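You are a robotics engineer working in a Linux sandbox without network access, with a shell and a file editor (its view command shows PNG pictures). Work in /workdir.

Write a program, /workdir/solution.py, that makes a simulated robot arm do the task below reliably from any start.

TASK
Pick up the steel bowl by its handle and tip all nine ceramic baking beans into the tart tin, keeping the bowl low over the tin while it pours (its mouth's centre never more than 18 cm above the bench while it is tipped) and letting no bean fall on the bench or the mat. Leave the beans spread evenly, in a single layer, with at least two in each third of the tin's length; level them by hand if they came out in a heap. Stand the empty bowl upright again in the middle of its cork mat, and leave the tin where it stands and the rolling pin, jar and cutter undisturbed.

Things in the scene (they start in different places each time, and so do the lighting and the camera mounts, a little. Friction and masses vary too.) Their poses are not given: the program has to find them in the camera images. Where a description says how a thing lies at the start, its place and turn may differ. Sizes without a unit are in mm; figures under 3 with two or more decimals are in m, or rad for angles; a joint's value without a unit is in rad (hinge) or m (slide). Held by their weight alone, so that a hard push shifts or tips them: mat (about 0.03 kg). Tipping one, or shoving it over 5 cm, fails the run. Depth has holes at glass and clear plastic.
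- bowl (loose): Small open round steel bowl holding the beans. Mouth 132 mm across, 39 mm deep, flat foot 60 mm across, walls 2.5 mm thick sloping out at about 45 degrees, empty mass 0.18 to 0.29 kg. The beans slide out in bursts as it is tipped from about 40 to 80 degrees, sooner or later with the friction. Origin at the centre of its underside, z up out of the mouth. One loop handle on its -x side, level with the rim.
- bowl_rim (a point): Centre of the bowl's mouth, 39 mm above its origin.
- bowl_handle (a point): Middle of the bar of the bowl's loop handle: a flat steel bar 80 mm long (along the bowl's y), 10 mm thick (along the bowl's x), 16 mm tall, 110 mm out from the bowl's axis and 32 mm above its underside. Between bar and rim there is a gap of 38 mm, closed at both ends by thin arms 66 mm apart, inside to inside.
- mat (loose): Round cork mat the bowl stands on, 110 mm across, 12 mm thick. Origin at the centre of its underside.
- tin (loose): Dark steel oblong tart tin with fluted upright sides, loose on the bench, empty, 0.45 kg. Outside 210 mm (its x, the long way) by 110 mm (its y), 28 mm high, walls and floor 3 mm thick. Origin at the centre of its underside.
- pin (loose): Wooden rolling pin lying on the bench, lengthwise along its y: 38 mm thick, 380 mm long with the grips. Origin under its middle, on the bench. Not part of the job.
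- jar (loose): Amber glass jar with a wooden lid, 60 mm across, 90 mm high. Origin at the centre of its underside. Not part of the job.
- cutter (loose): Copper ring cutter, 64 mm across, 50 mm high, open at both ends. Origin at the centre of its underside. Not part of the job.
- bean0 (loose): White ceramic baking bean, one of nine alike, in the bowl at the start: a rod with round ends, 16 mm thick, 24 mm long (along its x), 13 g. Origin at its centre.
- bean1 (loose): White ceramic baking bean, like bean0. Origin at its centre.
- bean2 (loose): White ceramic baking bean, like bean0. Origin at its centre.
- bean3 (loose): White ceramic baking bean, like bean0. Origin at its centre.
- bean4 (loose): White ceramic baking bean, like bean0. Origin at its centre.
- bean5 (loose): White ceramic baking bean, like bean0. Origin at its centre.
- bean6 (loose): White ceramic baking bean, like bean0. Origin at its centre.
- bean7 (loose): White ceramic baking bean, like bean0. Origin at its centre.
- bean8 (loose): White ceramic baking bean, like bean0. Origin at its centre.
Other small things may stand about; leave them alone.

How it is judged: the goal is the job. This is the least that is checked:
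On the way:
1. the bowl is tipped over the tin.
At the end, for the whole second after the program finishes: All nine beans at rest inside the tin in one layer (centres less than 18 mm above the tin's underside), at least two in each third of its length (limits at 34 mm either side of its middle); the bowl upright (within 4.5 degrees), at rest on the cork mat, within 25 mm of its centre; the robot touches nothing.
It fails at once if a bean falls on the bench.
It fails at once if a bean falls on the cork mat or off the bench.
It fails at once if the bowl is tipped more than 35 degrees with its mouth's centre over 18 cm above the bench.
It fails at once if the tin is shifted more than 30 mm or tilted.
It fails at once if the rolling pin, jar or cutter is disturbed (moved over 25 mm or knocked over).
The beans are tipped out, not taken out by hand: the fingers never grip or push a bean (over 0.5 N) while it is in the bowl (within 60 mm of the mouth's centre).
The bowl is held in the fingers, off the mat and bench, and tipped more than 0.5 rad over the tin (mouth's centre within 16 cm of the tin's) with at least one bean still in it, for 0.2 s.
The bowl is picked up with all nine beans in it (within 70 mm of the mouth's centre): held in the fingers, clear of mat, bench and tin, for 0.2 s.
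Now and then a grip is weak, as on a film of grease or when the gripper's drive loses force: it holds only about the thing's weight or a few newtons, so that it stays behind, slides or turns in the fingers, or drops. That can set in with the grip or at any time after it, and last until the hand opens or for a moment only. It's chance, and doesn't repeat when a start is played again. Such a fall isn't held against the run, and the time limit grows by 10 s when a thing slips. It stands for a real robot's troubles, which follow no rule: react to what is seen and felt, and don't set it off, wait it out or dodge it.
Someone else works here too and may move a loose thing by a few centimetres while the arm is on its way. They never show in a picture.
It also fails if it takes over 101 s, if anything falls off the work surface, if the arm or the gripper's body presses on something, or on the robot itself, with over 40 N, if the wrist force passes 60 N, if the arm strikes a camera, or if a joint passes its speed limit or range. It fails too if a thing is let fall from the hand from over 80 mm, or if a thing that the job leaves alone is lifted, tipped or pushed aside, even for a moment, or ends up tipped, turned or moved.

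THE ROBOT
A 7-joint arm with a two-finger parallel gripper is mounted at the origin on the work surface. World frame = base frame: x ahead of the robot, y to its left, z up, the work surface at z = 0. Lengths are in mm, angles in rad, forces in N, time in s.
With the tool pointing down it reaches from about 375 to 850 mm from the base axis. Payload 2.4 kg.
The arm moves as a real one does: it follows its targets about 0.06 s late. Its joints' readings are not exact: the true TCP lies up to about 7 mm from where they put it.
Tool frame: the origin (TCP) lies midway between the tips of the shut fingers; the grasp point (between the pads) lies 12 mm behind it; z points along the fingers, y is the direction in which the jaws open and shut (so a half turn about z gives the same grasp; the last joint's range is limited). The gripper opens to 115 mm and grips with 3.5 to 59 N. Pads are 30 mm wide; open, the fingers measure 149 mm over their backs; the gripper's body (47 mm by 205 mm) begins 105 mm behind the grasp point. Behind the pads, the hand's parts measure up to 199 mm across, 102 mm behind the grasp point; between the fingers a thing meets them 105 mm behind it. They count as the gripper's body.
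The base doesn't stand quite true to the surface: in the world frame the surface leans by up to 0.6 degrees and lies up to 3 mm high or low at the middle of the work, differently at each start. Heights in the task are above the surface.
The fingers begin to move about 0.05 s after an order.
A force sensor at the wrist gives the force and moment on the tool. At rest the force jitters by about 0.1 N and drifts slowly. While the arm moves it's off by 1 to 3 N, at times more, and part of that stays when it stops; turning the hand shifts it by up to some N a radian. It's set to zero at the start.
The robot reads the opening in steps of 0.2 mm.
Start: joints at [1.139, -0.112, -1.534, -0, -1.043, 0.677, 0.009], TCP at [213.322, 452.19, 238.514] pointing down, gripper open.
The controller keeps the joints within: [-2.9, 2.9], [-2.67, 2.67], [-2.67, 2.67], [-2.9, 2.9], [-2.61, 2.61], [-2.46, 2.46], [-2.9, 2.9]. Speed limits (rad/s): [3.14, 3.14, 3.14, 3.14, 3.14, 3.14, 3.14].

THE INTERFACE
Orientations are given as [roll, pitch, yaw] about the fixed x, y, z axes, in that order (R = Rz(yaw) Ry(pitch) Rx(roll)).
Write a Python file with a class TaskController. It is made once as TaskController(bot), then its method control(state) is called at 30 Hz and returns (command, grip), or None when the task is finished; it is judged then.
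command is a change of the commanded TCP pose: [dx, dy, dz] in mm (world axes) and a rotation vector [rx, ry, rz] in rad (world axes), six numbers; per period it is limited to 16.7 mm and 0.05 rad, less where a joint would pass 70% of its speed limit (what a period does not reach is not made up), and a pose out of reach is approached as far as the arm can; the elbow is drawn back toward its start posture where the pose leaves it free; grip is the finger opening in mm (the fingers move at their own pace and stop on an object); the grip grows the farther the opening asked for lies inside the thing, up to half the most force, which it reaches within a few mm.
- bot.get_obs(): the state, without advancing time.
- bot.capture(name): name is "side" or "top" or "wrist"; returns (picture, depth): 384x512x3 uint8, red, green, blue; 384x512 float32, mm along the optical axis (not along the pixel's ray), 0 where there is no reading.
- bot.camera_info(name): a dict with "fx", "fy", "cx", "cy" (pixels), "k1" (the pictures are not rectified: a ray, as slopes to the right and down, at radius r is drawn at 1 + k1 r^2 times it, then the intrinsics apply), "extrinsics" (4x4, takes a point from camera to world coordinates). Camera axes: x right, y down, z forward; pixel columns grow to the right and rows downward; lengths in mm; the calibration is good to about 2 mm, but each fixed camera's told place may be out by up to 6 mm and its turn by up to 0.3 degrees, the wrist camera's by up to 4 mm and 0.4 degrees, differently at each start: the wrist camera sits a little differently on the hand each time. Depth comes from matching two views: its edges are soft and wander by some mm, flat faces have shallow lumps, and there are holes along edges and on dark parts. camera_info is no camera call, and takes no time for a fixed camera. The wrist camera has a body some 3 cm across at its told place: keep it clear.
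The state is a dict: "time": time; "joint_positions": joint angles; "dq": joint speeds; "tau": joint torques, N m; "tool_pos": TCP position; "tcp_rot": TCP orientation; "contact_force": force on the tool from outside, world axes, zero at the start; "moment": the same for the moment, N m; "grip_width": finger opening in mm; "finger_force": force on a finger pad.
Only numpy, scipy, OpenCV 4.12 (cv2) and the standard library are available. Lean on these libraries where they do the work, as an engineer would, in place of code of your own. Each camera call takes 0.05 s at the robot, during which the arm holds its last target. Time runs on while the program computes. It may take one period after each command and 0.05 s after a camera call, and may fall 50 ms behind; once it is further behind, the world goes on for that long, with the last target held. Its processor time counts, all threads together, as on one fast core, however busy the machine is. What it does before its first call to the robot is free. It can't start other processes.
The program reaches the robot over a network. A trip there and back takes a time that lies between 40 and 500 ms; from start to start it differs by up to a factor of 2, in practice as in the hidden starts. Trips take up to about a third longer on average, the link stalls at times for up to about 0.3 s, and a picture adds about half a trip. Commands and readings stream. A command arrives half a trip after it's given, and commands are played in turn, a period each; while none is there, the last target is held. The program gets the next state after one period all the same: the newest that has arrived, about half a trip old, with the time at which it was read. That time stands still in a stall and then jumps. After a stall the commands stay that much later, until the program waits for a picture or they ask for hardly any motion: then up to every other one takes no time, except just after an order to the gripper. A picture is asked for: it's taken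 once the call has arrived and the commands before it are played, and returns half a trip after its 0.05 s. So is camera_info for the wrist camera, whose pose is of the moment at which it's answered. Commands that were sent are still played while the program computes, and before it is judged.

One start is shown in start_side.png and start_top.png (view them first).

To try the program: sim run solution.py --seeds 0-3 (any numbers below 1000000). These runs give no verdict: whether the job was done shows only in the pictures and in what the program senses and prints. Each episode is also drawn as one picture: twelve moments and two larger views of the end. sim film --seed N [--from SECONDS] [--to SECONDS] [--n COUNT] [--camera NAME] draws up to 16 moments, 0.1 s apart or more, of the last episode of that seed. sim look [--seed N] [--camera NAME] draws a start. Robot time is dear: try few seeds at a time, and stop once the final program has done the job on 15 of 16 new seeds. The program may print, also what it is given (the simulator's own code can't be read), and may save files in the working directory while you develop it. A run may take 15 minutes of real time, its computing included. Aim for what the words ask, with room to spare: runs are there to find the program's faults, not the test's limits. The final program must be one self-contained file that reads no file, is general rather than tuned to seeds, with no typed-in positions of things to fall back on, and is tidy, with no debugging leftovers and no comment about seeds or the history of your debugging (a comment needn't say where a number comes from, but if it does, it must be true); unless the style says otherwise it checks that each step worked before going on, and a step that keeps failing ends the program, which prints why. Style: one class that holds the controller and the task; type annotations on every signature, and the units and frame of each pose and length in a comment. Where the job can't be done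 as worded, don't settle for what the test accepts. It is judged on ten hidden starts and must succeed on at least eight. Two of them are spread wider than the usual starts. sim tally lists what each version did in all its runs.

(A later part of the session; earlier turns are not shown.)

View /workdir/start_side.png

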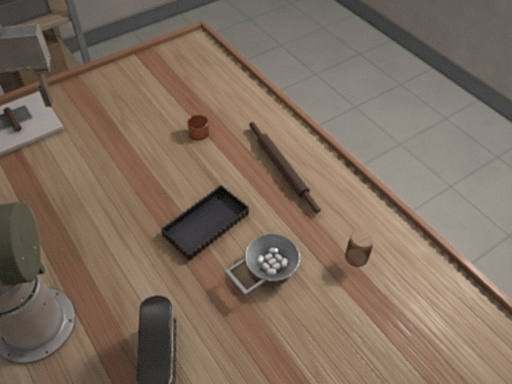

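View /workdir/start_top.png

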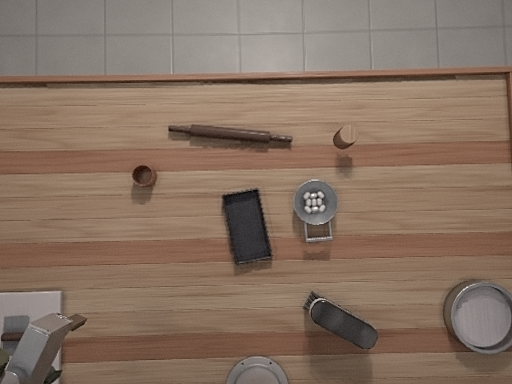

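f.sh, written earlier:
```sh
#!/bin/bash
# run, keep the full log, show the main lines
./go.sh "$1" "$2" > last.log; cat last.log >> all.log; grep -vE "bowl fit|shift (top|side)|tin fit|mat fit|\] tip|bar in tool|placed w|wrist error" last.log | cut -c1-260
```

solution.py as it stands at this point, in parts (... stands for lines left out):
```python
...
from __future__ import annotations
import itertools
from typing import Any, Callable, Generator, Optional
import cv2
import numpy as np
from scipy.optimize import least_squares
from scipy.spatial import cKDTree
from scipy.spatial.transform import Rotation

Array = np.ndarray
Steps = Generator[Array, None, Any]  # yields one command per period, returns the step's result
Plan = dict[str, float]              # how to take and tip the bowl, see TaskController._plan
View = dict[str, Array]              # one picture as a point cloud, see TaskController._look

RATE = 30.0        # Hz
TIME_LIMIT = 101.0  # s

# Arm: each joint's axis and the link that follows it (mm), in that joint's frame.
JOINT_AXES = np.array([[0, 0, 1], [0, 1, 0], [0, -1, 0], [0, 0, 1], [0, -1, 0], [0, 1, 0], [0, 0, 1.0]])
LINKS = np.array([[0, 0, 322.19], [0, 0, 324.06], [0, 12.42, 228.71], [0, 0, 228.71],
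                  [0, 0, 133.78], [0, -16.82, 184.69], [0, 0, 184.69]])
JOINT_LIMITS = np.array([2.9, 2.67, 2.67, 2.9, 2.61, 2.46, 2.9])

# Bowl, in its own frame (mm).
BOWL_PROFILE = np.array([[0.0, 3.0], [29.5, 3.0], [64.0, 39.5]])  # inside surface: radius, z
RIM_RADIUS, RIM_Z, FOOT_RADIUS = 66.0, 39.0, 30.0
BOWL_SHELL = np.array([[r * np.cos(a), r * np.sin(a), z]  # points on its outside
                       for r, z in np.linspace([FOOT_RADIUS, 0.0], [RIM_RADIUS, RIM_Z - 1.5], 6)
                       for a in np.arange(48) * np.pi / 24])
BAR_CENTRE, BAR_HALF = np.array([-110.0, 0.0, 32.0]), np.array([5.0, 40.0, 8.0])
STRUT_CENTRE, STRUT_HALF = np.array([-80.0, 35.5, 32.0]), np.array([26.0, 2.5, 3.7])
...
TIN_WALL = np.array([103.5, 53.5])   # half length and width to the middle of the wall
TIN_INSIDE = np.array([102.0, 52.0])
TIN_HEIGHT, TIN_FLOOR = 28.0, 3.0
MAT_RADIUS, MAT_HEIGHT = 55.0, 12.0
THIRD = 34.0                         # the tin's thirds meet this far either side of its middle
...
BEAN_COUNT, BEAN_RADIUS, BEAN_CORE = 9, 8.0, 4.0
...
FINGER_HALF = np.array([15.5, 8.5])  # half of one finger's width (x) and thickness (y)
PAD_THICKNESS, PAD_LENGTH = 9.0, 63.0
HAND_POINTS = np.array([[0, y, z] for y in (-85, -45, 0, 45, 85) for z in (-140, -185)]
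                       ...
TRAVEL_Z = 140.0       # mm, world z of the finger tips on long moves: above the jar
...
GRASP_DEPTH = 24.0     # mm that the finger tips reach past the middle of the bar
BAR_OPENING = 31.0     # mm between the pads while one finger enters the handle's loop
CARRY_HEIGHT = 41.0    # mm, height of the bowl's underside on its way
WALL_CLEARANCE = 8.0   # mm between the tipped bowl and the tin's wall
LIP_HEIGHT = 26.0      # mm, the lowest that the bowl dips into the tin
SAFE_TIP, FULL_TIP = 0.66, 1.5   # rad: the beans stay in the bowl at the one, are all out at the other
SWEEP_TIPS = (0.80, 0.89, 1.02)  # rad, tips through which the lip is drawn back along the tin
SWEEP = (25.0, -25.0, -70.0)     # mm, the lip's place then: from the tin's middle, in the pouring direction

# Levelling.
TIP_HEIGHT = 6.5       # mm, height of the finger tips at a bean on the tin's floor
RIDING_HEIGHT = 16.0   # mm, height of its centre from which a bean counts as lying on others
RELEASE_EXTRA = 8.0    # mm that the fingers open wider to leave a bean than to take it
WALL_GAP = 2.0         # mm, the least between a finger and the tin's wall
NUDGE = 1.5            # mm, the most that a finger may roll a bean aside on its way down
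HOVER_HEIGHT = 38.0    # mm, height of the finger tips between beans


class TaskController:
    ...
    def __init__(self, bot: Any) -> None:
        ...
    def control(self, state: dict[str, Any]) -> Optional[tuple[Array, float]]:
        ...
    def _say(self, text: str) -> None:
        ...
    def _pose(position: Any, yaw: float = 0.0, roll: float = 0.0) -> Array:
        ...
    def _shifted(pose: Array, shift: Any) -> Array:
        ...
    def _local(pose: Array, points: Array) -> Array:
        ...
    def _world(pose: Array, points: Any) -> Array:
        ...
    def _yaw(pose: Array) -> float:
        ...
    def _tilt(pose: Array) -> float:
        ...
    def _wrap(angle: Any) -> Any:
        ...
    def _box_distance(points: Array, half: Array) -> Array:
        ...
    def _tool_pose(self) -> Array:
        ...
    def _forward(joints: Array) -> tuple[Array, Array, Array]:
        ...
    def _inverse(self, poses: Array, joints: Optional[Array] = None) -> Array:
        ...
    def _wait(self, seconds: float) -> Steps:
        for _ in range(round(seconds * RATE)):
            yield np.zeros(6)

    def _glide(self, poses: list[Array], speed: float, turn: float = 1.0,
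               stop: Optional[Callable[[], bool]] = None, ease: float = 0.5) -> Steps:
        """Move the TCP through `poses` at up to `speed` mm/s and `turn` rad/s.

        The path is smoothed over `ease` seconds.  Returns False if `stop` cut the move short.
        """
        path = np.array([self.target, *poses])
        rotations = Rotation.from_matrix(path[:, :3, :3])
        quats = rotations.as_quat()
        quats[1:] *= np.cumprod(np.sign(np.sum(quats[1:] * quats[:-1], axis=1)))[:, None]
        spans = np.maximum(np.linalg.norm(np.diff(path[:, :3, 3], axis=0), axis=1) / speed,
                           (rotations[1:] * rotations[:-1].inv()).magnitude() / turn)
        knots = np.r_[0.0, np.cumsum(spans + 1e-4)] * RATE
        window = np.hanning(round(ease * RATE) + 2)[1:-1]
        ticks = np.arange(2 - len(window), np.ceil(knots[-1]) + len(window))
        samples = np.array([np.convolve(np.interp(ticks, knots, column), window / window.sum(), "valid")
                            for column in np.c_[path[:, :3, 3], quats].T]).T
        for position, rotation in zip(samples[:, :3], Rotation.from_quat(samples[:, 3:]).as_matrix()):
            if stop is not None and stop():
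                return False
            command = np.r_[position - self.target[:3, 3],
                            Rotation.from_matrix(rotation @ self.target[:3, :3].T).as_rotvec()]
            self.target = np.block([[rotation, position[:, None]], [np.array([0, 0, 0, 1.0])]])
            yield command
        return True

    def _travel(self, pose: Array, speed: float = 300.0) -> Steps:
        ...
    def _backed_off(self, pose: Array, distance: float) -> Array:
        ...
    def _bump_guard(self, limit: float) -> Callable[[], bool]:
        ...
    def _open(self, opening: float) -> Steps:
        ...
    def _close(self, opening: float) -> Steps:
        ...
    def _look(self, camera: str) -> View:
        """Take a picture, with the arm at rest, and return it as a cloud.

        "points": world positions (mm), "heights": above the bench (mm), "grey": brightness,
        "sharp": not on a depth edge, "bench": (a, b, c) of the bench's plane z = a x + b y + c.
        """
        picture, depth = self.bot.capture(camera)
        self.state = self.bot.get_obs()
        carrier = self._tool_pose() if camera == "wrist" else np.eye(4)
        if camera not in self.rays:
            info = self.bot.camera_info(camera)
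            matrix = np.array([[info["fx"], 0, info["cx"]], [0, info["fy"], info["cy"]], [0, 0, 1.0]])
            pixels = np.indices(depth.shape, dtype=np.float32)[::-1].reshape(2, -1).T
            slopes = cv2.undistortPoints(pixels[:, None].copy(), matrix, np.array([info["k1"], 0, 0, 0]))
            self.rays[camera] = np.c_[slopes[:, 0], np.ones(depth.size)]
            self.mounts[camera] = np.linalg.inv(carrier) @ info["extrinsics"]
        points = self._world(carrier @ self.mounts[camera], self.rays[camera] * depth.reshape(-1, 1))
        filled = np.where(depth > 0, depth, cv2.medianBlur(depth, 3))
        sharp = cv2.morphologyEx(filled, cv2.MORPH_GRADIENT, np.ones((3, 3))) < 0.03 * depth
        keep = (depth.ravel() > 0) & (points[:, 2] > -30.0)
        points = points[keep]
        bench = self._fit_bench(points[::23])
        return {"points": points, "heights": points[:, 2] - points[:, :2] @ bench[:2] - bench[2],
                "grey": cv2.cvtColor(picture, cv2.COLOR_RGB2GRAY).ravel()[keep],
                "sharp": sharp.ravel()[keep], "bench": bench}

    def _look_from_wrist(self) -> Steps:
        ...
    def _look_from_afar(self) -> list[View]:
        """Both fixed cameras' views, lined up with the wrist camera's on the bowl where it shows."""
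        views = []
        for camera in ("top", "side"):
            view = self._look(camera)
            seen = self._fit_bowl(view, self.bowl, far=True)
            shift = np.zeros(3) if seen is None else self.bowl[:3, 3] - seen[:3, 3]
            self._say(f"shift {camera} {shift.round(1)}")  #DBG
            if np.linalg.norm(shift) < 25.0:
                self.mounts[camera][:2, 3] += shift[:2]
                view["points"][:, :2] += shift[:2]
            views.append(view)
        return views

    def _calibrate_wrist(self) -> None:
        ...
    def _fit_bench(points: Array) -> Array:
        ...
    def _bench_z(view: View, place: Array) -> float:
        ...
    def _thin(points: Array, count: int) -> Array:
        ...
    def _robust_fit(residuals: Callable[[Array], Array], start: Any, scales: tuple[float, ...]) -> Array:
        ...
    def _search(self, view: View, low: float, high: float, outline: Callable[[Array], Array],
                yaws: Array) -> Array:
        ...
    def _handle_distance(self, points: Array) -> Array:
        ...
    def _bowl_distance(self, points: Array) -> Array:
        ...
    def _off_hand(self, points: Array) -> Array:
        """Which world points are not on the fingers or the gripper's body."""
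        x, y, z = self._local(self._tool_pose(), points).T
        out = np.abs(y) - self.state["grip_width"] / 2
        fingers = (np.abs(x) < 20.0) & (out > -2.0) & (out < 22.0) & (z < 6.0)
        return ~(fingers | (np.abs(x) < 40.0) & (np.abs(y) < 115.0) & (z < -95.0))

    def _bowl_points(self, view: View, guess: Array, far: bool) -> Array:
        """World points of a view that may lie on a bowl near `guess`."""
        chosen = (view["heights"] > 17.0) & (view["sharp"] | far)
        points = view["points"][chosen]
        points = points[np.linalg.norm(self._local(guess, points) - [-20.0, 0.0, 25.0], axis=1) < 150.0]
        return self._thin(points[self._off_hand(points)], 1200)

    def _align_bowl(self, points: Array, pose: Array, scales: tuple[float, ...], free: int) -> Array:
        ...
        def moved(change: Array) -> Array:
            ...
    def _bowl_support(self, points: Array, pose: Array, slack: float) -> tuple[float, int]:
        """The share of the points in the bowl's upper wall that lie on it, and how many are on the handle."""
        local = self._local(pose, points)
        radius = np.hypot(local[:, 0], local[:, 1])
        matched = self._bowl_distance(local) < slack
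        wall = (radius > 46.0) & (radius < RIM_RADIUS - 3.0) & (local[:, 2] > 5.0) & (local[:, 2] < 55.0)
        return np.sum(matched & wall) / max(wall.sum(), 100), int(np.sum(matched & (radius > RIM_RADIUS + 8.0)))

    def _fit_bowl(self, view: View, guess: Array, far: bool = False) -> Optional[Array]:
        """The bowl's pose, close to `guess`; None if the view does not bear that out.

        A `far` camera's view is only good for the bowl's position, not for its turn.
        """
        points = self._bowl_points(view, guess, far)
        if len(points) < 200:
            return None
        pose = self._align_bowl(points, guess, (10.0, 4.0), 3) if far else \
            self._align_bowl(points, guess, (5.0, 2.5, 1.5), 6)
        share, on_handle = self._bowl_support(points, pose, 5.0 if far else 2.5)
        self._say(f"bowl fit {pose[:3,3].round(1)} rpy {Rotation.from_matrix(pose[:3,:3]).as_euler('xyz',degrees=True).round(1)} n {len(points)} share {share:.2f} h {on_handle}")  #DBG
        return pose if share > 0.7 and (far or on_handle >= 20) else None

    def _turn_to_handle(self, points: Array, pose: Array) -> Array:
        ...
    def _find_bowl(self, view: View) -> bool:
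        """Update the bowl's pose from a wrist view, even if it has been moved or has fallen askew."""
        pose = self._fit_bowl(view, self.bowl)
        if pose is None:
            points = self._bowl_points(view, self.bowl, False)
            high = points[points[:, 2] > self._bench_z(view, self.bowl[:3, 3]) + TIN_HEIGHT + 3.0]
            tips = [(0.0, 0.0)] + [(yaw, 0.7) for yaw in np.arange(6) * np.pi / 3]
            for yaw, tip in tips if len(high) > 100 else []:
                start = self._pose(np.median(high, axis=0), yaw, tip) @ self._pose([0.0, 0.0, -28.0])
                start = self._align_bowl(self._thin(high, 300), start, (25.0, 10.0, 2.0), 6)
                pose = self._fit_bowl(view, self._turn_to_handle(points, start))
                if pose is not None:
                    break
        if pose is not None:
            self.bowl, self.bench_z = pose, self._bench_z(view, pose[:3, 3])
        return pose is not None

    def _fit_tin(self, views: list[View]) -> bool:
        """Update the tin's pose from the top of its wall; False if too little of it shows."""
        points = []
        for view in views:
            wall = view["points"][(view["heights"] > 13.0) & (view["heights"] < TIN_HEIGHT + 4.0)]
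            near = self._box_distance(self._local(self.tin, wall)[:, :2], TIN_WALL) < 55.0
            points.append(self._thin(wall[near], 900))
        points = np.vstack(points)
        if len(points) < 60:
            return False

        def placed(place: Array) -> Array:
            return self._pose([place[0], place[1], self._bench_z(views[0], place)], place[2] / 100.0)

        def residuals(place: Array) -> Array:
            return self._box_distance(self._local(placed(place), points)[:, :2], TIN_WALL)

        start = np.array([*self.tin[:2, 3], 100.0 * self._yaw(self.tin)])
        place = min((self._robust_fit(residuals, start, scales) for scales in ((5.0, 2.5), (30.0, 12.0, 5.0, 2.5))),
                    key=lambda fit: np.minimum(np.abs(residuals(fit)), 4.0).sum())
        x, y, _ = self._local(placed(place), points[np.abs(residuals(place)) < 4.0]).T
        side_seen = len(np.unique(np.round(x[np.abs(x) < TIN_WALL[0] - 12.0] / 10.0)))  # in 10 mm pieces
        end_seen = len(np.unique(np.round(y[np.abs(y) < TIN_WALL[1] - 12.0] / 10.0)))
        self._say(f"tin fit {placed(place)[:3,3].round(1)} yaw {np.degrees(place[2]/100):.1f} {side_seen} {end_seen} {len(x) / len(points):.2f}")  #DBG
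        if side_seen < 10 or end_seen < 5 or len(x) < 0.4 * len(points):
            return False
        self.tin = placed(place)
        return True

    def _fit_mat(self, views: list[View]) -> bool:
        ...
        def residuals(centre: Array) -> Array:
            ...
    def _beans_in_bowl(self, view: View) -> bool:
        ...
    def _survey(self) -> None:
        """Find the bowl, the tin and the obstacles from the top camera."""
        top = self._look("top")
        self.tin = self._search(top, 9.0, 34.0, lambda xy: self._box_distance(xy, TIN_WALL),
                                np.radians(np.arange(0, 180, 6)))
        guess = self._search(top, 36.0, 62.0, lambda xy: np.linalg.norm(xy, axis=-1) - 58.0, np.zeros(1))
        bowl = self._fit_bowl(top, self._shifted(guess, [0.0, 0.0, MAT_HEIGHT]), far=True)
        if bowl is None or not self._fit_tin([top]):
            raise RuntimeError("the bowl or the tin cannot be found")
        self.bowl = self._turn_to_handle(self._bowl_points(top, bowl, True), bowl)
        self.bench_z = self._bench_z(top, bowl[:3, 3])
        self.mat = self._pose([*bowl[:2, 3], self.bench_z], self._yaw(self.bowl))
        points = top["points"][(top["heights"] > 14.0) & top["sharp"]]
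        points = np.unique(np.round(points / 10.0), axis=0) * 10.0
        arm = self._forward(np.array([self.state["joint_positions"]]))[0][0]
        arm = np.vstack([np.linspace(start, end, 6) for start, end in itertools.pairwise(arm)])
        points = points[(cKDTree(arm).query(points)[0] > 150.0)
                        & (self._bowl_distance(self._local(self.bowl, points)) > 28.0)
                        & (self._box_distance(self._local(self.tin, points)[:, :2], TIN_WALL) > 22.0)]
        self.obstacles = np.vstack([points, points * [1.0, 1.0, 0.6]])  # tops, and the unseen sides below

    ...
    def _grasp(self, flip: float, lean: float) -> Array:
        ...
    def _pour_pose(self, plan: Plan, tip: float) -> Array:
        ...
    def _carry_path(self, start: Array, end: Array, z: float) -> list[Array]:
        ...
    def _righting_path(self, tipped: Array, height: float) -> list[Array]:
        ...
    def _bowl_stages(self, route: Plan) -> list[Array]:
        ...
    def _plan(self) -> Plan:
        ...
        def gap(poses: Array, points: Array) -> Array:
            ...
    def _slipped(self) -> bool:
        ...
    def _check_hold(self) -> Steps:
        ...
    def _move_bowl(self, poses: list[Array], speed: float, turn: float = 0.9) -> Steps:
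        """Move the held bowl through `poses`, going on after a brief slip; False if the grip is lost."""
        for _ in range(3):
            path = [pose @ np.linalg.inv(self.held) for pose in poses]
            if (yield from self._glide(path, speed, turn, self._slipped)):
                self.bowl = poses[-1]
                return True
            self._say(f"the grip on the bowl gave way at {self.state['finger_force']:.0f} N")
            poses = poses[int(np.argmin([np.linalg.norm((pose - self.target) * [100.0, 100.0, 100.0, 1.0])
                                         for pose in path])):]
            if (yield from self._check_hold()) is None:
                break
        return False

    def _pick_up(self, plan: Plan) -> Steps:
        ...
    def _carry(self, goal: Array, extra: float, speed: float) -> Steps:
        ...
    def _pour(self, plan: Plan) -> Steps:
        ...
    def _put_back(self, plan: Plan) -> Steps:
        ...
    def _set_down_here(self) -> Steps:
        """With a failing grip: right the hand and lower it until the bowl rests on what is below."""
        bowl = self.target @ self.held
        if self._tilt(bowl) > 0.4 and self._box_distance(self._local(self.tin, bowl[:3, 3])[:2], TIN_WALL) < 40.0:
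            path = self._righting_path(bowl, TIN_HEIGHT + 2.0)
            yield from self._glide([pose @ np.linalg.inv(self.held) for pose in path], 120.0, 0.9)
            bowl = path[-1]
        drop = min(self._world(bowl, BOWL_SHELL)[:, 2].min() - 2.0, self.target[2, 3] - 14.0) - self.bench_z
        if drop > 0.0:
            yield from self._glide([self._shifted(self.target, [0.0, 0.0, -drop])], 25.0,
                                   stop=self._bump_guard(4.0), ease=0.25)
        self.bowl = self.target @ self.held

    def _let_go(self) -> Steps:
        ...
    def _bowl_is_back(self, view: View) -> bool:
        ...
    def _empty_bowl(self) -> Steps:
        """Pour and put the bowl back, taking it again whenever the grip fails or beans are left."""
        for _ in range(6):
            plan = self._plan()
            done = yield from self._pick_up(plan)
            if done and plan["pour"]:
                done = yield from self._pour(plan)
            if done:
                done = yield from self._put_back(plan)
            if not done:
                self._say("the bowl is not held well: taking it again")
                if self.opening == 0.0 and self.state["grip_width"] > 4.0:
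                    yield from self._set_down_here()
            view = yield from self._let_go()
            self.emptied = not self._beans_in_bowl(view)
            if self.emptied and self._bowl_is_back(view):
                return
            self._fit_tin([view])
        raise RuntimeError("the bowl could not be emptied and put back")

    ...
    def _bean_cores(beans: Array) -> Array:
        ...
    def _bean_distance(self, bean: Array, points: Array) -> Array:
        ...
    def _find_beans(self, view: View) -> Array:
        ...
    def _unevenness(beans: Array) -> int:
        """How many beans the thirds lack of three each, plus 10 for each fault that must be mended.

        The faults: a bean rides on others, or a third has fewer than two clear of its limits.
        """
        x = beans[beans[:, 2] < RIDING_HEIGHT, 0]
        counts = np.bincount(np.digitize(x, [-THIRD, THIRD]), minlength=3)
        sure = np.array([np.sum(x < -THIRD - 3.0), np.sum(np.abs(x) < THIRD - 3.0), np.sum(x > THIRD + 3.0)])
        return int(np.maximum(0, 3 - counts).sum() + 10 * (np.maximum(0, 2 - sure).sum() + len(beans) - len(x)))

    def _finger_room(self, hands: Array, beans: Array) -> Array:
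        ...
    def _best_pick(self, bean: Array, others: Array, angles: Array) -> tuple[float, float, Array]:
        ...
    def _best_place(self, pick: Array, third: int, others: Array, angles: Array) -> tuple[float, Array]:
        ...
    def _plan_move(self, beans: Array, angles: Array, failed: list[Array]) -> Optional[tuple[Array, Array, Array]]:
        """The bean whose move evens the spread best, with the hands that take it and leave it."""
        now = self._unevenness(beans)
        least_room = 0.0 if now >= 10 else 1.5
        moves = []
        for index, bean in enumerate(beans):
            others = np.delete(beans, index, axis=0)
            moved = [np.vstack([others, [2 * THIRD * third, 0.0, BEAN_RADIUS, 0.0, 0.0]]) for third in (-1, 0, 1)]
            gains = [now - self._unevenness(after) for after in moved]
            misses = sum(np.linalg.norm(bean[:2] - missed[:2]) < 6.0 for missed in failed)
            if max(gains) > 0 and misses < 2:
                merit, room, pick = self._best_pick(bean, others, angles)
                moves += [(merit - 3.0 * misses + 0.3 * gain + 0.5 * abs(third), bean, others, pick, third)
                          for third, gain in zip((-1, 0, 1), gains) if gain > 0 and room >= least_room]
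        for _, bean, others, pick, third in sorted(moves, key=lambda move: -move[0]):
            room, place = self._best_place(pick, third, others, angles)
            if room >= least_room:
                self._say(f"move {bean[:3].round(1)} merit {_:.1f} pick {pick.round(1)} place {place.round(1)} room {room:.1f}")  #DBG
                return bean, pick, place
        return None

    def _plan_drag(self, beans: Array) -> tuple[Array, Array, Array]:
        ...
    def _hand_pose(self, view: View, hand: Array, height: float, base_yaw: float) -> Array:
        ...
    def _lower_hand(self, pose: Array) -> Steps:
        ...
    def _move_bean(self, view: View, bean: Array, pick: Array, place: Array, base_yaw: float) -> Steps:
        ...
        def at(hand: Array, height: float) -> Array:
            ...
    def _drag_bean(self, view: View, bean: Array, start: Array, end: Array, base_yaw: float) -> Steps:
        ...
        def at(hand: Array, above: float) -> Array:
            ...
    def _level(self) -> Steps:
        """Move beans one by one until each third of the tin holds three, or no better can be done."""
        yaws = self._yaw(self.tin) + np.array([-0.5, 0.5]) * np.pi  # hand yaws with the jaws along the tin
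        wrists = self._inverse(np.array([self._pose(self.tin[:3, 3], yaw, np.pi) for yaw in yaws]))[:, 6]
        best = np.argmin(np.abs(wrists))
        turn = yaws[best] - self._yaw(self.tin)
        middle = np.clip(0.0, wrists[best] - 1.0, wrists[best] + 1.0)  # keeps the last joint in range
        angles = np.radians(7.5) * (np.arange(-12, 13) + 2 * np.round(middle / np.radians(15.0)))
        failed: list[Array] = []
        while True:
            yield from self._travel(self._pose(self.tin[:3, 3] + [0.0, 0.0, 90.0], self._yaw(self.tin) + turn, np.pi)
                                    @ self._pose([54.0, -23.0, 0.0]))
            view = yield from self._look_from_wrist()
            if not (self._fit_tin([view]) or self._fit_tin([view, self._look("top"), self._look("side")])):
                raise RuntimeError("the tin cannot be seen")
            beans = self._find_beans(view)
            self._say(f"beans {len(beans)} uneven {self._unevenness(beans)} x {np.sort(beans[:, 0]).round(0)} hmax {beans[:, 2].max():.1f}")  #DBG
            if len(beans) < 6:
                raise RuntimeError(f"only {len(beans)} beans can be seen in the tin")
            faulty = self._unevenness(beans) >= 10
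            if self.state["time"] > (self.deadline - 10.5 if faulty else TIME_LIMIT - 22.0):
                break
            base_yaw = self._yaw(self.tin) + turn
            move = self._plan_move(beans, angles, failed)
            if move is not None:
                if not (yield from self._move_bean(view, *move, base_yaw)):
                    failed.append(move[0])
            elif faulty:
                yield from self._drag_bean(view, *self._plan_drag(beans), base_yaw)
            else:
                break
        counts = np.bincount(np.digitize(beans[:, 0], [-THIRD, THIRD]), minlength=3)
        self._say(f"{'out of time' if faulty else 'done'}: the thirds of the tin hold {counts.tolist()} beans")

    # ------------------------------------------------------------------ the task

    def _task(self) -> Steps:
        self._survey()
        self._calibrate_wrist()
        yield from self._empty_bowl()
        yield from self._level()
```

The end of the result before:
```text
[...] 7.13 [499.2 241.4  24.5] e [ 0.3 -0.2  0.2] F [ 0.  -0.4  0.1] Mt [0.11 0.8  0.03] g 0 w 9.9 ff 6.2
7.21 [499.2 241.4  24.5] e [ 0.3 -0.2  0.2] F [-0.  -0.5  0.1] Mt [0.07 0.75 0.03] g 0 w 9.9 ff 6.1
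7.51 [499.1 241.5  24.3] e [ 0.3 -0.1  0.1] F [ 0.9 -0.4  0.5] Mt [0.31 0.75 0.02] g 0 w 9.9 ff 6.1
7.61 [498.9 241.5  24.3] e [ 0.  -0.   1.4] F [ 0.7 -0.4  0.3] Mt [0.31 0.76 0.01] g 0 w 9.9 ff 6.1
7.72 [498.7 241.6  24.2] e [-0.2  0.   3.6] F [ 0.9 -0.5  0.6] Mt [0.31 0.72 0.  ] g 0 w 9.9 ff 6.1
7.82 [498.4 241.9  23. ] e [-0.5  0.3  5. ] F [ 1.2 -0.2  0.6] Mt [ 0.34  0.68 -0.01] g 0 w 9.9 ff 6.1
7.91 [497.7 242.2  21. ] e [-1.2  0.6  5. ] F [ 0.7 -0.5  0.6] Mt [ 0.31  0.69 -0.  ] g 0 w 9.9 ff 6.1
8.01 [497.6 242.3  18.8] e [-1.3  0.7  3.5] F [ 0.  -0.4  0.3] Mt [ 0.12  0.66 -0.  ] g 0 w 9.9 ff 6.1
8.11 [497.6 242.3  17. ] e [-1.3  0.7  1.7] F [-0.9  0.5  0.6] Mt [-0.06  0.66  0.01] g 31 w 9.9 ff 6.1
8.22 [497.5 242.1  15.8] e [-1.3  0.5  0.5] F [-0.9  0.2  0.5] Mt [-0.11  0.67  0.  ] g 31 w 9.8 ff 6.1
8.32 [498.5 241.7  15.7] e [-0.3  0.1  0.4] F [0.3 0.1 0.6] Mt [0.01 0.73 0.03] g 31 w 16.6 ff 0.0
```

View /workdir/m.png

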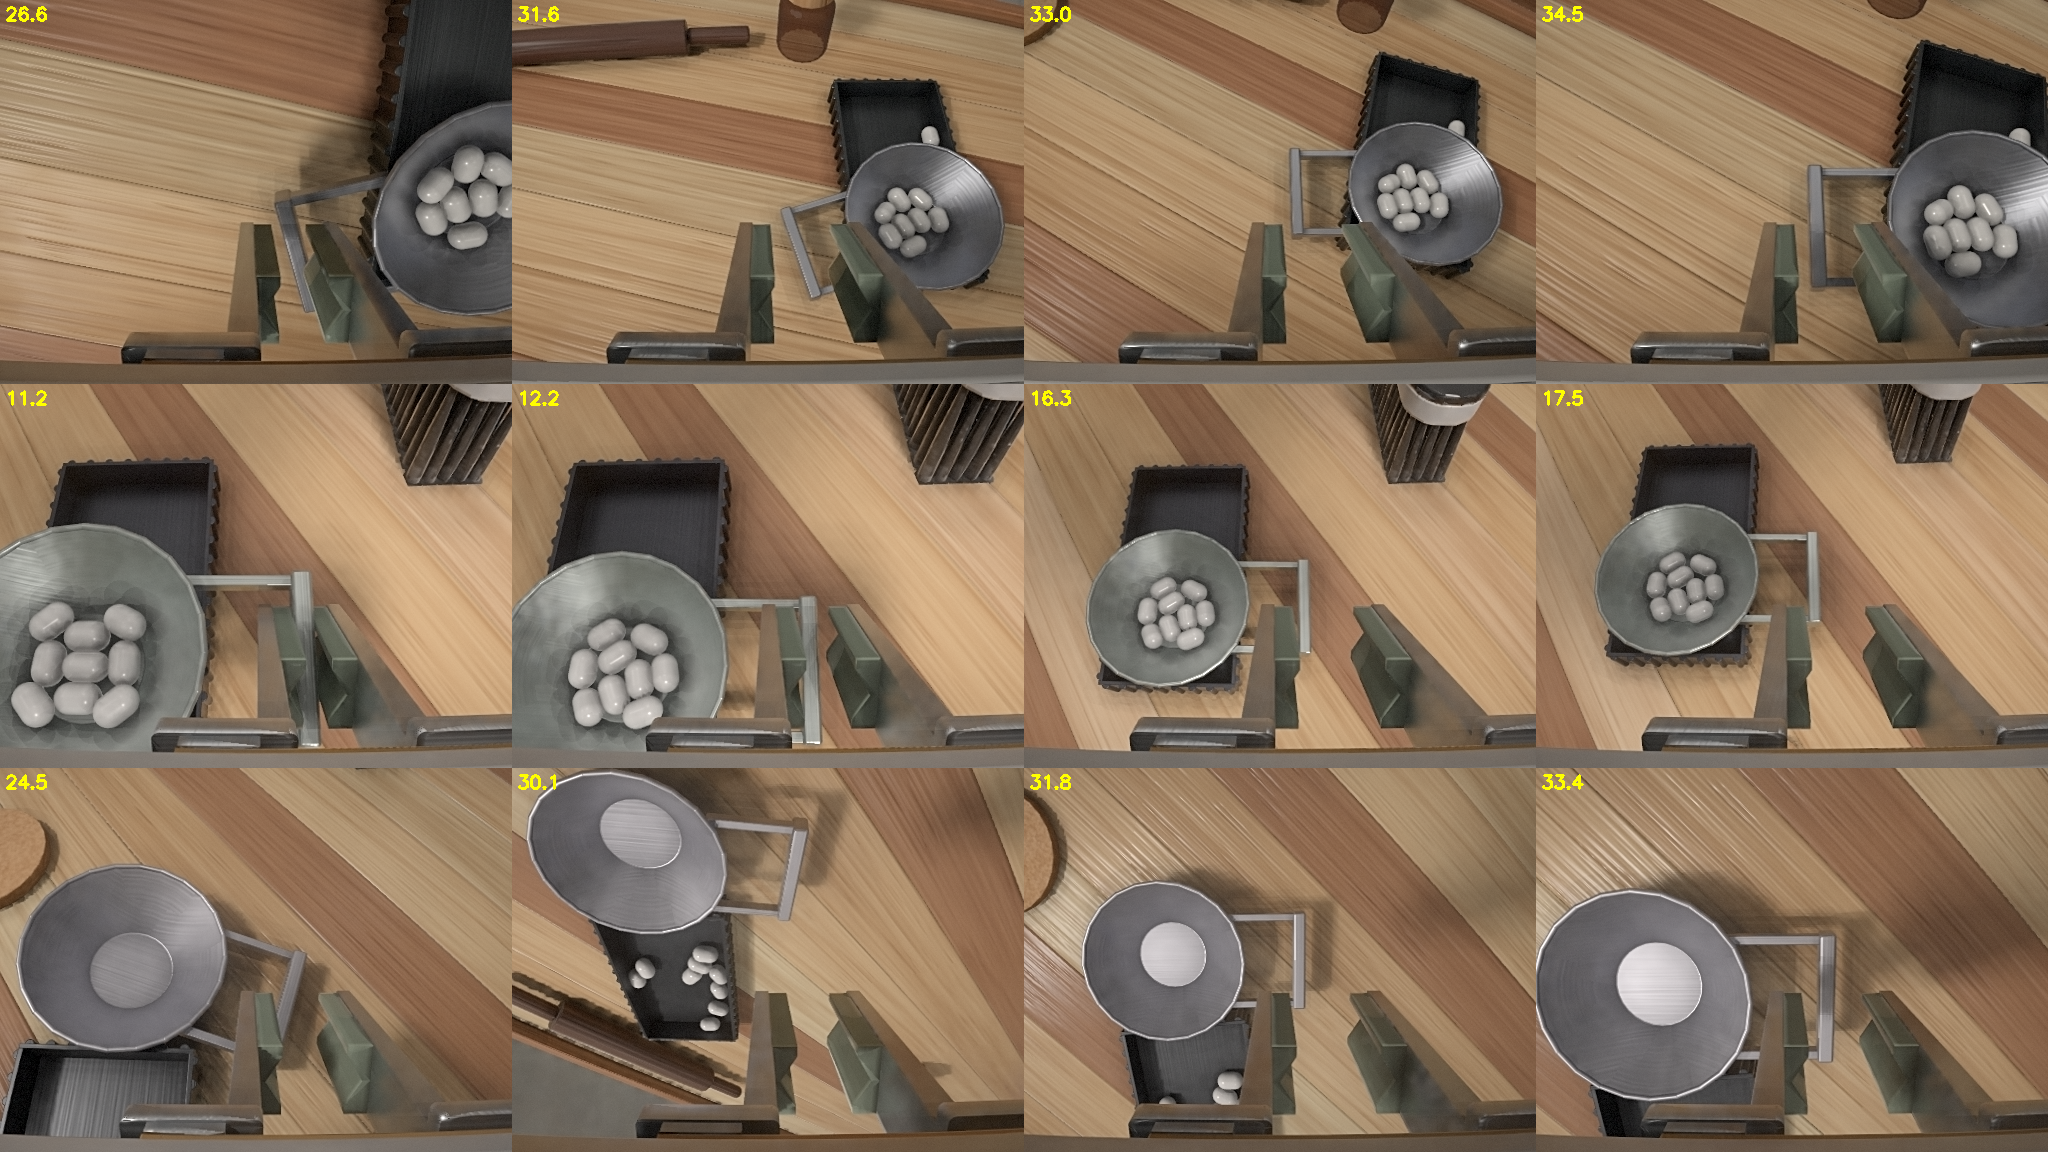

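```bash
cd /workdir; cat > dev/moved.py <<'E'
import re,sys,numpy as np
txt=open(sys.argv[1]).read()
for blk in re.split(r'(?m)^(?=seed \d+: )',txt)[1:]:
    def get(k): return [(float(t),np.array(v.split(),float)) for t,v in re.findall(r'\[ *([\d.]+) s\] %s \[([^\]]*)\]'%k,blk)]
    b,t,m=get('bowl fit'),get('tin fit'),get('mat fit')
    if len(b)<3: continue
    print(blk.split(':')[0],'bowl',(b[1][1]-b[0][1])[:2].round(),(b[2][1]-b[1][1])[:2].round(),'tin',[float(np.linalg.norm((x[1]-t[0][1])[:2]).round()) for x in t[1:]],'mat',[float(np.linalg.norm(x[1]-b[2][1][:2]).round()) for x in m])
E
python3 dev/moved.py all.log
python3 - <<'E'
exec(open('/workdir/dev/ed.py').read())
rep("SWEEP = (25.0, -25.0, -70.0) ","SWEEP = (18.0, -42.0, -81.0) ")
rep('''        spans = np.maximum(np.linalg.norm(np.diff(path[:, :3, 3], axis=0), axis=1) / speed,
                           (rotations[1:] * rotations[:-1].inv()).magnitude() / turn)
''','''        spans = np.max([np.linalg.norm(np.diff(path[:, :3, 3], axis=0), axis=1) / speed,
                        (rotations[1:] * rotations[:-1].inv()).magnitude() / turn], axis=0)
        if len(poses) > 3:
            joint_steps = np.abs(self._wrap(np.diff(self._inverse(path), axis=0))).max(axis=1)
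            spans = np.maximum(spans, joint_steps / JOINT_SPEED)
''')
rep('''        The path is smoothed over `ease` seconds.  Returns False if `stop` cut the move short.''','''        A long path is also held to JOINT_SPEED.  It is smoothed over `ease` seconds.
        Returns False if `stop` cut the move short.''')
rep('''2.46, 2.9])
''','''2.46, 2.9])
JOINT_SPEED = 1.5  # rad/s, well under the speed at which the controller cuts commands short
''')
rep('''            wall = view["points"][(view["heights"] > 13.0) & (view["heights"] < TIN_HEIGHT + 4.0)]
            near = self._box_distance(self._local(self.tin, wall)[:, :2], TIN_WALL) < 55.0
            points.append(self._thin(wall[near], 900))
''','''            low = 13.0 if view["far"] else 20.0  # from afar the thin wall blurs and looks lower
            wall = view["points"][(view["heights"] > low) & (view["heights"] < TIN_HEIGHT + 4.0)]
            wall = wall[self._box_distance(self._local(self.tin, wall)[:, :2], TIN_WALL) < 60.0]
            points.append(self._thin(wall[self._bowl_distance(self._local(self.bowl, wall)) > 6.0], 900))
''')
rep("len(x) < 0.4 * len(points)","len(x) < 0.3 * len(points)")
rep('''"sharp": sharp.ravel()[keep], "bench": bench}''','''"sharp": sharp.ravel()[keep], "bench": bench, "far": camera != "wrist"}''')
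rep('''        "sharp": not on a depth edge, "bench": (a, b, c) of the bench's plane z = a x + b y + c.
''','''        "sharp": not on a depth edge, "bench": (a, b, c) of the bench's plane z = a x + b y + c,
        "far": whether it is a fixed camera's.
''')
rep("View = dict[str, Array] ","View = dict[str, Any]   ")
s=s.replace(", far=True)",")").replace("self._bowl_points(view, self.bowl, False)","self._bowl_points(view, self.bowl)").replace("self._bowl_points(top, bowl, True)","self._bowl_points(top, bowl)")
rep("guess: Array, far: bool) -> Array","guess: Array) -> Array")
rep('(view["sharp"] | far)','(view["sharp"] | view["far"])')
rep("guess: Array, far: bool = False)","guess: Array)")
rep("        A `far` camera's view","        A fixed camera's view")
rep('''        points = self._bowl_points(view, guess, far)
''','''        far, points = view["far"], self._bowl_points(view, guess)
''')
rep('''        pose = self._align_bowl(points, guess, (10.0, 4.0), 3) if far else \\
            self._align_bowl(points, guess, (5.0, 2.5, 1.5), 6)
''','''        scales, free = ((10.0, 4.0), 3) if far else ((5.0, 2.5, 1.5), 6)
        pose = self._align_bowl(points, guess, scales, free)
''')
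rep('''        drop = min(self._world(bowl, BOWL_SHELL)[:, 2].min() - 2.0, self.target[2, 3] - 14.0) - self.bench_z
''','''        below = MAT_HEIGHT if np.linalg.norm(bowl[:2, 3] - self.mat[:2, 3]) < MAT_RADIUS + FOOT_RADIUS else TIN_FLOOR
        drop = min(self._world(bowl, BOWL_SHELL)[:, 2].min() - below, self.target[2, 3] - 14.0) - self.bench_z
''')
rep('''                if self.opening == 0.0 and self.state["grip_width"] > 4.0:
''','''                if self.state["grip_width"] > 4.0 and self.state["finger_force"] > 1.0 and self.opening == 0.0:
''')
rep('''            self._say(f"the grip on the bowl gave way at {self.state['finger_force']:.0f} N")
''','''            self._say("the grip on the bowl gave way")
            self.deadline = TIME_LIMIT + SLIP_ALLOWANCE
''')
rep('''TIME_LIMIT = 101.0  # s
''','''TIME_LIMIT, SLIP_ALLOWANCE = 101.0, 10.0  # s
''')
rep("least_room = 0.0 if now >= 10 else 1.5","least_room = 0.0 if now >= 2 else 1.0")
cut('''            faulty = self._unevenness(beans) >= 10''','''    # ------------------------------------------------------------------ the task''','''            uneven = self._unevenness(beans)
            if self.state["time"] > (self.deadline - 8.0 if uneven >= FAULT else TIME_LIMIT - 20.0):
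                break
            base_yaw = self._yaw(self.tin) + turn
            move = self._plan_move(beans, angles, failed)
            if move is not None:
                if not (yield from self._move_bean(view, *move, base_yaw)):
                    failed.append(move[0])
            elif uneven >= 2 and (len(beans) == BEAN_COUNT or uneven >= FAULT):
                yield from self._drag_bean(view, *self._plan_drag(beans), base_yaw)
            else:
                break
            if self.state["time"] > self.deadline - 3.5:
                raise RuntimeError("no time is left to check the last bean's move")
        counts = np.bincount(np.digitize(beans[:, 0], [-THIRD, THIRD]), minlength=3).tolist()
        if uneven >= FAULT:
            raise RuntimeError(f"no time is left to level the beans, which lie {counts} in the thirds")
        self._say(f"done: the thirds of the tin hold {counts} beans")

''')
rep("+ 10 * (np.maximum(0, 2 - sure)","+ FAULT * (np.maximum(0, 2 - sure)")
rep("plus 10 for each fault","plus FAULT for each fault")
rep("RELEASE_EXTRA = 8.0 ","FAULT = 10             # weight of a fault in the spread, against 1 for a bean short of three\nRELEASE_EXTRA = 8.0 ")
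save()
E
./f.sh 15-22
```

```text
seed 3 bowl [-2.  5.] [-2. -1.] tin [5.0, 2.0, 3.0, 3.0] mat [2.0, 7.0, 7.0]
seed 4 bowl [ 1. -5.] [-2. -2.] tin [3.0, 1.0, 2.0, 3.0, 1.0] mat [7.0, 6.0]
seed 5 bowl [-1. -2.] [-2. -0.] tin [2.0, 3.0, 0.0, 1.0, 1.0, 0.0] mat [6.0, 7.0]
seed 6 bowl [-1. -2.] [-1.  1.] tin [3.0, 2.0, 4.0, 3.0, 4.0] mat [2.0, 2.0]
seed 7 bowl [-3.  3.] [-1. -1.] tin [3.0, 7.0, 6.0, 4.0, 4.0, 3.0, 4.0, 4.0] mat [5.0, 3.0, 4.0]
seed 8 bowl [-4.  1.] [0. 0.] tin [7.0, 1.0, 2.0, 4.0, 4.0, 4.0, 4.0] mat [10.0, 10.0]
seed 9 bowl [-12.  -4.] [0. 0.] tin [9.0, 8.0, 9.0, 12.0, 12.0, 12.0, 11.0, 12.0, 12.0] mat [10.0, 6.0, 6.0]
seed 10 bowl [-7. -3.] [0. 0.] tin [9.0, 6.0, 3.0] mat [2.0, 5.0, 21.0, 8.0, 10.0, 16.0, 11.0, 10.0, 15.0, 10.0, 31.0, 12.0]
seed 11 bowl [ 0. -0.] [-0. -0.] tin [8.0, 5.0, 5.0, 2.0, 2.0, 1.0, 2.0] mat [1.0, 5.0, 6.0]
seed 12 bowl [-2. -5.] [-1. -1.] tin [5.0, 9.0, 9.0, 6.0, 7.0, 7.0, 7.0] mat [8.0, 6.0, 5.0]
seed 14 bowl [-2. -4.] [-1.  0.] tin [6.0, 7.0, 8.0, 6.0, 7.0, 6.0, 7.0, 7.0] mat [6.0, 4.0]
seed 13 bowl [-11. -10.] [-1.  1.] tin [13.0, 15.0, 14.0, 13.0, 14.0, 15.0, 12.0, 12.0, 12.0] mat [2.0, 7.0]
seed 10 bowl [-8. -3.] [1. 0.] tin [9.0, 5.0, 3.0, 4.0, 5.0, 5.0, 5.0, 9.0, 8.0, 8.0, 8.0] mat [4.0, 6.0]
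seed 15: ran (51.53 s, 0.39 s of it while the program computed)
  peaks (forces smoothed over 0.04 s; joint_speed as a share of its limit): {'wrist_N': 10.11, 'joint_speed': 0.38}
  printed:
    REC /workdir/data/r2019072.pkl
    [  0.5 s] plan {'pour': 1.0, 'side': 1.0, 'heading': 3.14, 'skew': 0.0, 'raise': 0.0, 'flip': 1.0, 'lean': 0.65} cost [-1.63 -1.59] {}
    [ 41.8 s] beans 9 uneven 2 x [-93. -43. -29. -25.  -4.   1.  34.  41.  51.] hmax 10.8
    [ 41.8 s] move [-29.4  19.1  10.5] merit 6.9 pick [-36.1  14.   -0.9  25.3] place [-66.    8.   -1.   33.3] room 7.5
    [ 44.9 s] taken True w 15.0 ff 29.5
    [ 50.1 s] beans 9 uneven 0 x [-93. -59. -43. -24.  -4.   1.  34.  41.  51.] hmax 10.7
    [ 50.1 s] done: the thirds of the tin hold [3, 3, 3] beans
seed 16: ran (40.6 s, 0.36 s of it while the program computed)
  peaks (forces smoothed over 0.04 s; joint_speed as a share of its limit): {'wrist_N': 5.9, 'joint_speed': 0.36}
  printed:
    REC /workdir/data/r2019072.pkl
    [  0.6 s] plan {'pour': 1.0, 'side': 1.0, 'heading': 3.14, 'skew': 0.0, 'raise': 0.0, 'flip': 1.0, 'lean': 0.42} cost [-0.86 -0.68] {'wrist height': 0.86, 'hand': 0.81}
    [ 39.2 s] beans 9 uneven 0 x [-94. -65. -54.   0.  15.  22.  35.  45.  85.] hmax 10.9
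    [ 39.2 s] done: the thirds of the tin hold [3, 3, 3] beans
seed 17: ran (48.1 s, 0.54 s of it while the program computed)
  peaks (forces smoothed over 0.04 s; joint_speed as a share of its limit): {'wrist_N': 8.33, 'joint_speed': 0.53}
  printed:
    REC /workdir/data/r2019073.pkl
    [  0.5 s] plan {'pour': 1.0, 'side': 1.0, 'heading': 3.14, 'skew': 0.0, 'raise': 0.0, 'flip': 1.0, 'lean': 0.65} cost [-0.79 -0.46] {'joint range': 0.71, 'hand': 0.9}
    [ 38.0 s] beans 9 uneven 12 x [-44. -10. -10.   3.   5.  21.  41.  44.  85.] hmax 10.4
    [ 38.0 s] move [-10.  -12.1  10.4] merit 10.9 pick [-12.2 -14.2  -0.8  28.1] place [-70.    8.   -1.3  36.1] room 7.0
    [ 41.0 s] taken True w 17.1 ff 29.5
    [ 46.7 s] beans 9 uneven 1 x [-68. -44. -10.   3.   5.  22.  42.  44.  85.] hmax 10.5
    [ 46.7 s] done: the thirds of the tin hold [2, 4, 3] beans
seed 18: ran (79.88 s, 0.88 s of it while the program computed)
  peaks (forces smoothed over 0.04 s; joint_speed as a share of its limit): {'wrist_N': 8.67, 'joint_speed': 0.44}
  printed:
    REC /workdir/data/r2019071.pkl
    [  0.5 s] plan {'pour': 1.0, 'side': 1.0, 'heading': 0.45, 'skew': 0.45, 'raise': 0.0, 'flip': 1.0, 'lean': 0.65} cost [-0.47 -0.15] {'joint range': 0.97, 'hand': 1.03}
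    [ 36.8 s] beans 9 uneven 23 x [-90. -57. -55. -37. -36. -31.  -6.  -2.  27.] hmax 10.6
    [ 36.8 s] move [27.  37.1 10.4] merit 11.1 pick [27.  31.1  0.  30.2] place [58.  28.   0.  38.2] room 11.8
    [ 39.7 s] taken True w 18.0 ff 29.5
    [ 44.3 s] beans 9 uneven 12 x [-90. -57. -55. -37. -37. -31.  -5.  -2.  57.] hmax 10.6
    [ 44.3 s] move [ -1.6 -25.3  10.3] merit 6.9 pick [  1.7 -23.4  -0.4  24.4] place [ 62.  -28.    0.   32.4] room 9.6
    [ 47.3 s] taken True w 15.8 ff 29.5
    [ 52.4 s] beans 9 uneven 12 x [-91. -58. -56. -37. -37. -31. -13.  56.  61.] hmax 10.6
    [ 52.4 s] move [-37.3  -6.5  10.4] merit 8.9 pick [-36.  -12.5   0.   30.3] place [14.   8.  -0.8 38.3] room 6.9
    [ 55.2 s] taken True w 22.0 ff 29.5
    [ 60.5 s] beans 9 uneven 2 x [-91. -58. -56. -37. -37. -12.  19.  56.  61.] hmax 10.7
    [ 60.5 s] move [-56.4  10.7  10.5] merit 7.1 pick [-59.4   5.5  -0.5  32.3] place [50.  -8.   0.5 40.3] room 6.4
    [ 63.3 s] taken True w 21.4 ff 29.5
    [ 68.7 s] beans 9 uneven 1 x [-90. -58. -37. -36. -12.  18.  46.  57.  61.] hmax 10.7
    [ 68.7 s] move [-90.3 -12.4  10.4] merit 5.8 pick [-81.8 -12.4  -1.6  27.3] place [-2.  12.  -1.6 35.3] room 5.8
    [ 72.4 s] taken True w 15.8 ff 29.5
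    [ 78.5 s] beans 9 uneven 0 x [-58. -38. -36. -12.  -8.  22.  47.  57.  62.] hmax 10.7
    [ 78.5 s] done: the thirds of the tin hold [3, 3, 3] beans
seed 19: ran (69.02 s, 0.57 s of it while the program computed)
  peaks (forces smoothed over 0.04 s; joint_speed as a share of its limit): {'wrist_N': 10.29, 'joint_speed': 0.46}
  printed:
    REC /workdir/data/r2040595.pkl
    [  0.6 s] plan {'pour': 1.0, 'side': 1.0, 'heading': 3.14, 'skew': 0.0, 'raise': 0.0, 'flip': 1.0, 'lean': 0.65} cost [-1.59 -0.58] {}
    [ 42.0 s] beans 9 uneven 23 x [-67. -55. -54.  -9.   8.  16.  20.  25.  34.] hmax 10.5
    [ 42.0 s] move [-66.8 -26.   10.4] merit 8.8 pick [-66.8 -17.5   0.   27. ] place [70.   8.  -1.3 35. ] room 9.4
    [ 45.0 s] taken True w 20.3 ff 29.6
    [ 51.3 s] beans 9 uneven 13 x [-55. -54.  -9.   8.  16.  19.  25.  34.  65.] hmax 10.7
    [ 51.3 s] move [18.9 22.4 10.4] merit 8.3 pick [19.3 19.2  0.5 29.9] place [58.  32.   0.  37.9] room 5.0
    [ 54.2 s] taken True w 21.4 ff 29.5
    [ 59.1 s] beans 9 uneven 2 x [-55. -54. -16.   4.  17.  25.  34.  57.  65.] hmax 10.6
    [ 59.1 s] move [ 16.6 -14.6  10.2] merit 7.0 pick [ 11.8 -10.9   0.9  28.5] place [-58.    0.    0.5  36.5] room 7.4
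    [ 62.4 s] taken True w 16.0 ff 29.5
    [ 67.6 s] beans 9 uneven 0 x [-58. -55. -53. -15.   4.  25.  34.  57.  66.] hmax 10.6
    [ 67.6 s] done: the thirds of the tin hold [3, 3, 3] beans
seed 20: ran (65.0 s, 0.62 s of it while the program computed)
  peaks (forces smoothed over 0.04 s; joint_speed as a share of its limit): {'wrist_N': 8.12, 'joint_speed': 0.5}
  printed:
    REC /workdir/data/r2042088.pkl
    [  0.5 s] plan {'pour': 1.0, 'side': 1.0, 'heading': 3.59, 'skew': 0.45, 'raise': 0.0, 'flip': 1.0, 'lean': 0.65} cost [-0.3   0.34] {}
    [ 39.6 s] beans 9 uneven 24 x [-45. -30.   1.   9.  18.  23.  33.  33.  55.] hmax 10.6
    [ 39.6 s] move [-29.7   6.9  10.2] merit 11.4 pick [-29.7   6.9   0.8  30.1] place [-58.  -28.    0.   38.1] room 11.9
    [ 42.7 s] taken True w 17.5 ff 29.5
    [ 47.8 s] beans 9 uneven 13 x [-58. -45.   1.   9.  17.  22.  33.  34.  55.] hmax 10.6
    [ 47.8 s] move [32.8 18.4 10.4] merit 8.0 pick [31.6 15.4 -0.8 30.1] place [58.   8.  -0.8 38.1] room 6.6
    [ 50.8 s] taken True w 21.7 ff 29.5
    [ 55.7 s] beans 9 uneven 1 x [-59. -45.   1.   9.  15.  22.  34.  55.  60.] hmax 10.6
    [ 55.7 s] move [15.4  4.2 10.1] merit 6.0 pick [15.3 12.8 -0.1 30.2] place [-58.    8.    0.   38.2] room 9.2
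    [ 58.5 s] taken True w 22.0 ff 29.5
    [ 63.6 s] beans 9 uneven 0 x [-58. -58. -44.   1.   9.  22.  34.  55.  60.] hmax 10.6
    [ 63.6 s] done: the thirds of the tin hold [3, 3, 3] beans
seed 21: ran (56.79 s, 0.56 s of it while the program computed)
  peaks (forces smoothed over 0.04 s; joint_speed as a share of its limit): {'wrist_N': 3.98, 'joint_speed': 0.45}
  printed:
    REC /workdir/data/r2044738.pkl
    [  0.4 s] plan {'pour': 1.0, 'side': 1.0, 'heading': 0.0, 'skew': 0.0, 'raise': 0.0, 'flip': 1.0, 'lean': 0.65} cost [-1.81 -1.76] {}
    [ 37.3 s] beans 9 uneven 12 x [-53. -35. -15.   0.  17.  24.  29.  41.  41.] hmax 10.5
    [ 37.3 s] move [29.1 -4.2 10.2] merit 8.4 pick [28.2 -5.1  0.8 30.5] place [-70.   -8.    1.6  38.5] room 9.1
    [ 40.3 s] taken True w 22.2 ff 29.5
    [ 46.4 s] beans 9 uneven 1 x [-72. -53. -36. -18.  -1.   4.  24.  41.  41.] hmax 10.7
    [ 46.4 s] move [ -0.5 -37.7  10.4] merit 5.0 pick [ -1.6 -29.3   0.1  27.1] place [70.   0.  -1.3 35.1] room 7.9
    [ 49.2 s] taken True w 21.4 ff 29.5
    [ 55.4 s] beans 9 uneven 0 x [-72. -53. -35. -18.   3.  24.  40.  41.  62.] hmax 10.7
    [ 55.4 s] done: the thirds of the tin hold [3, 3, 3] beans
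seed 22: ran (47.51 s, 0.49 s of it while the program computed)
  peaks (forces smoothed over 0.04 s; joint_speed as a share of its limit): {'wrist_N': 5.41, 'joint_speed': 0.51}
  printed:
    REC /workdir/data/r2053831.pkl
    [  0.6 s] plan {'pour': 1.0, 'side': -1.0, 'heading': 0.0, 'skew': 0.0, 'raise': 0.0, 'flip': -1.0, 'lean': -0.65} cost [-0.95 -0.26] {'joint range': 1.03}
    [ 38.1 s] beans 9 uneven 1 x [-41. -41. -38. -30. -19.  53.  59.  66.  93.] hmax 10.7
    [ 38.1 s] move [ 52.6 -27.8  10.4] merit 5.6 pick [ 51.1 -22.    0.3  27.9] place [18.   4.   0.3 35.9] room 7.8
    [ 41.2 s] taken True w 22.2 ff 29.5
    [ 46.1 s] beans 9 uneven 0 x [-41. -40. -38. -30. -19.  19.  60.  66.  93.] hmax 10.5
    [ 46.1 s] done: the thirds of the tin hold [3, 3, 3] beans
seed 15 drawn, picture: /workdir/pics/film_26_15.png
seed 16 drawn, picture: /workdir/pics/film_26_16.png
seed 17 drawn, picture: /workdir/pics/film_26_17.png
seed 18 drawn, picture: /workdir/pics/film_26_18.png
seed 19 drawn, picture: /workdir/pics/film_26_19.png
seed 20 drawn, picture: /workdir/pics/film_26_20.png
seed 21 drawn, picture: /workdir/pics/film_26_21.png
seed 22 drawn, picture: /workdir/pics/film_26_22.png
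8 run
```

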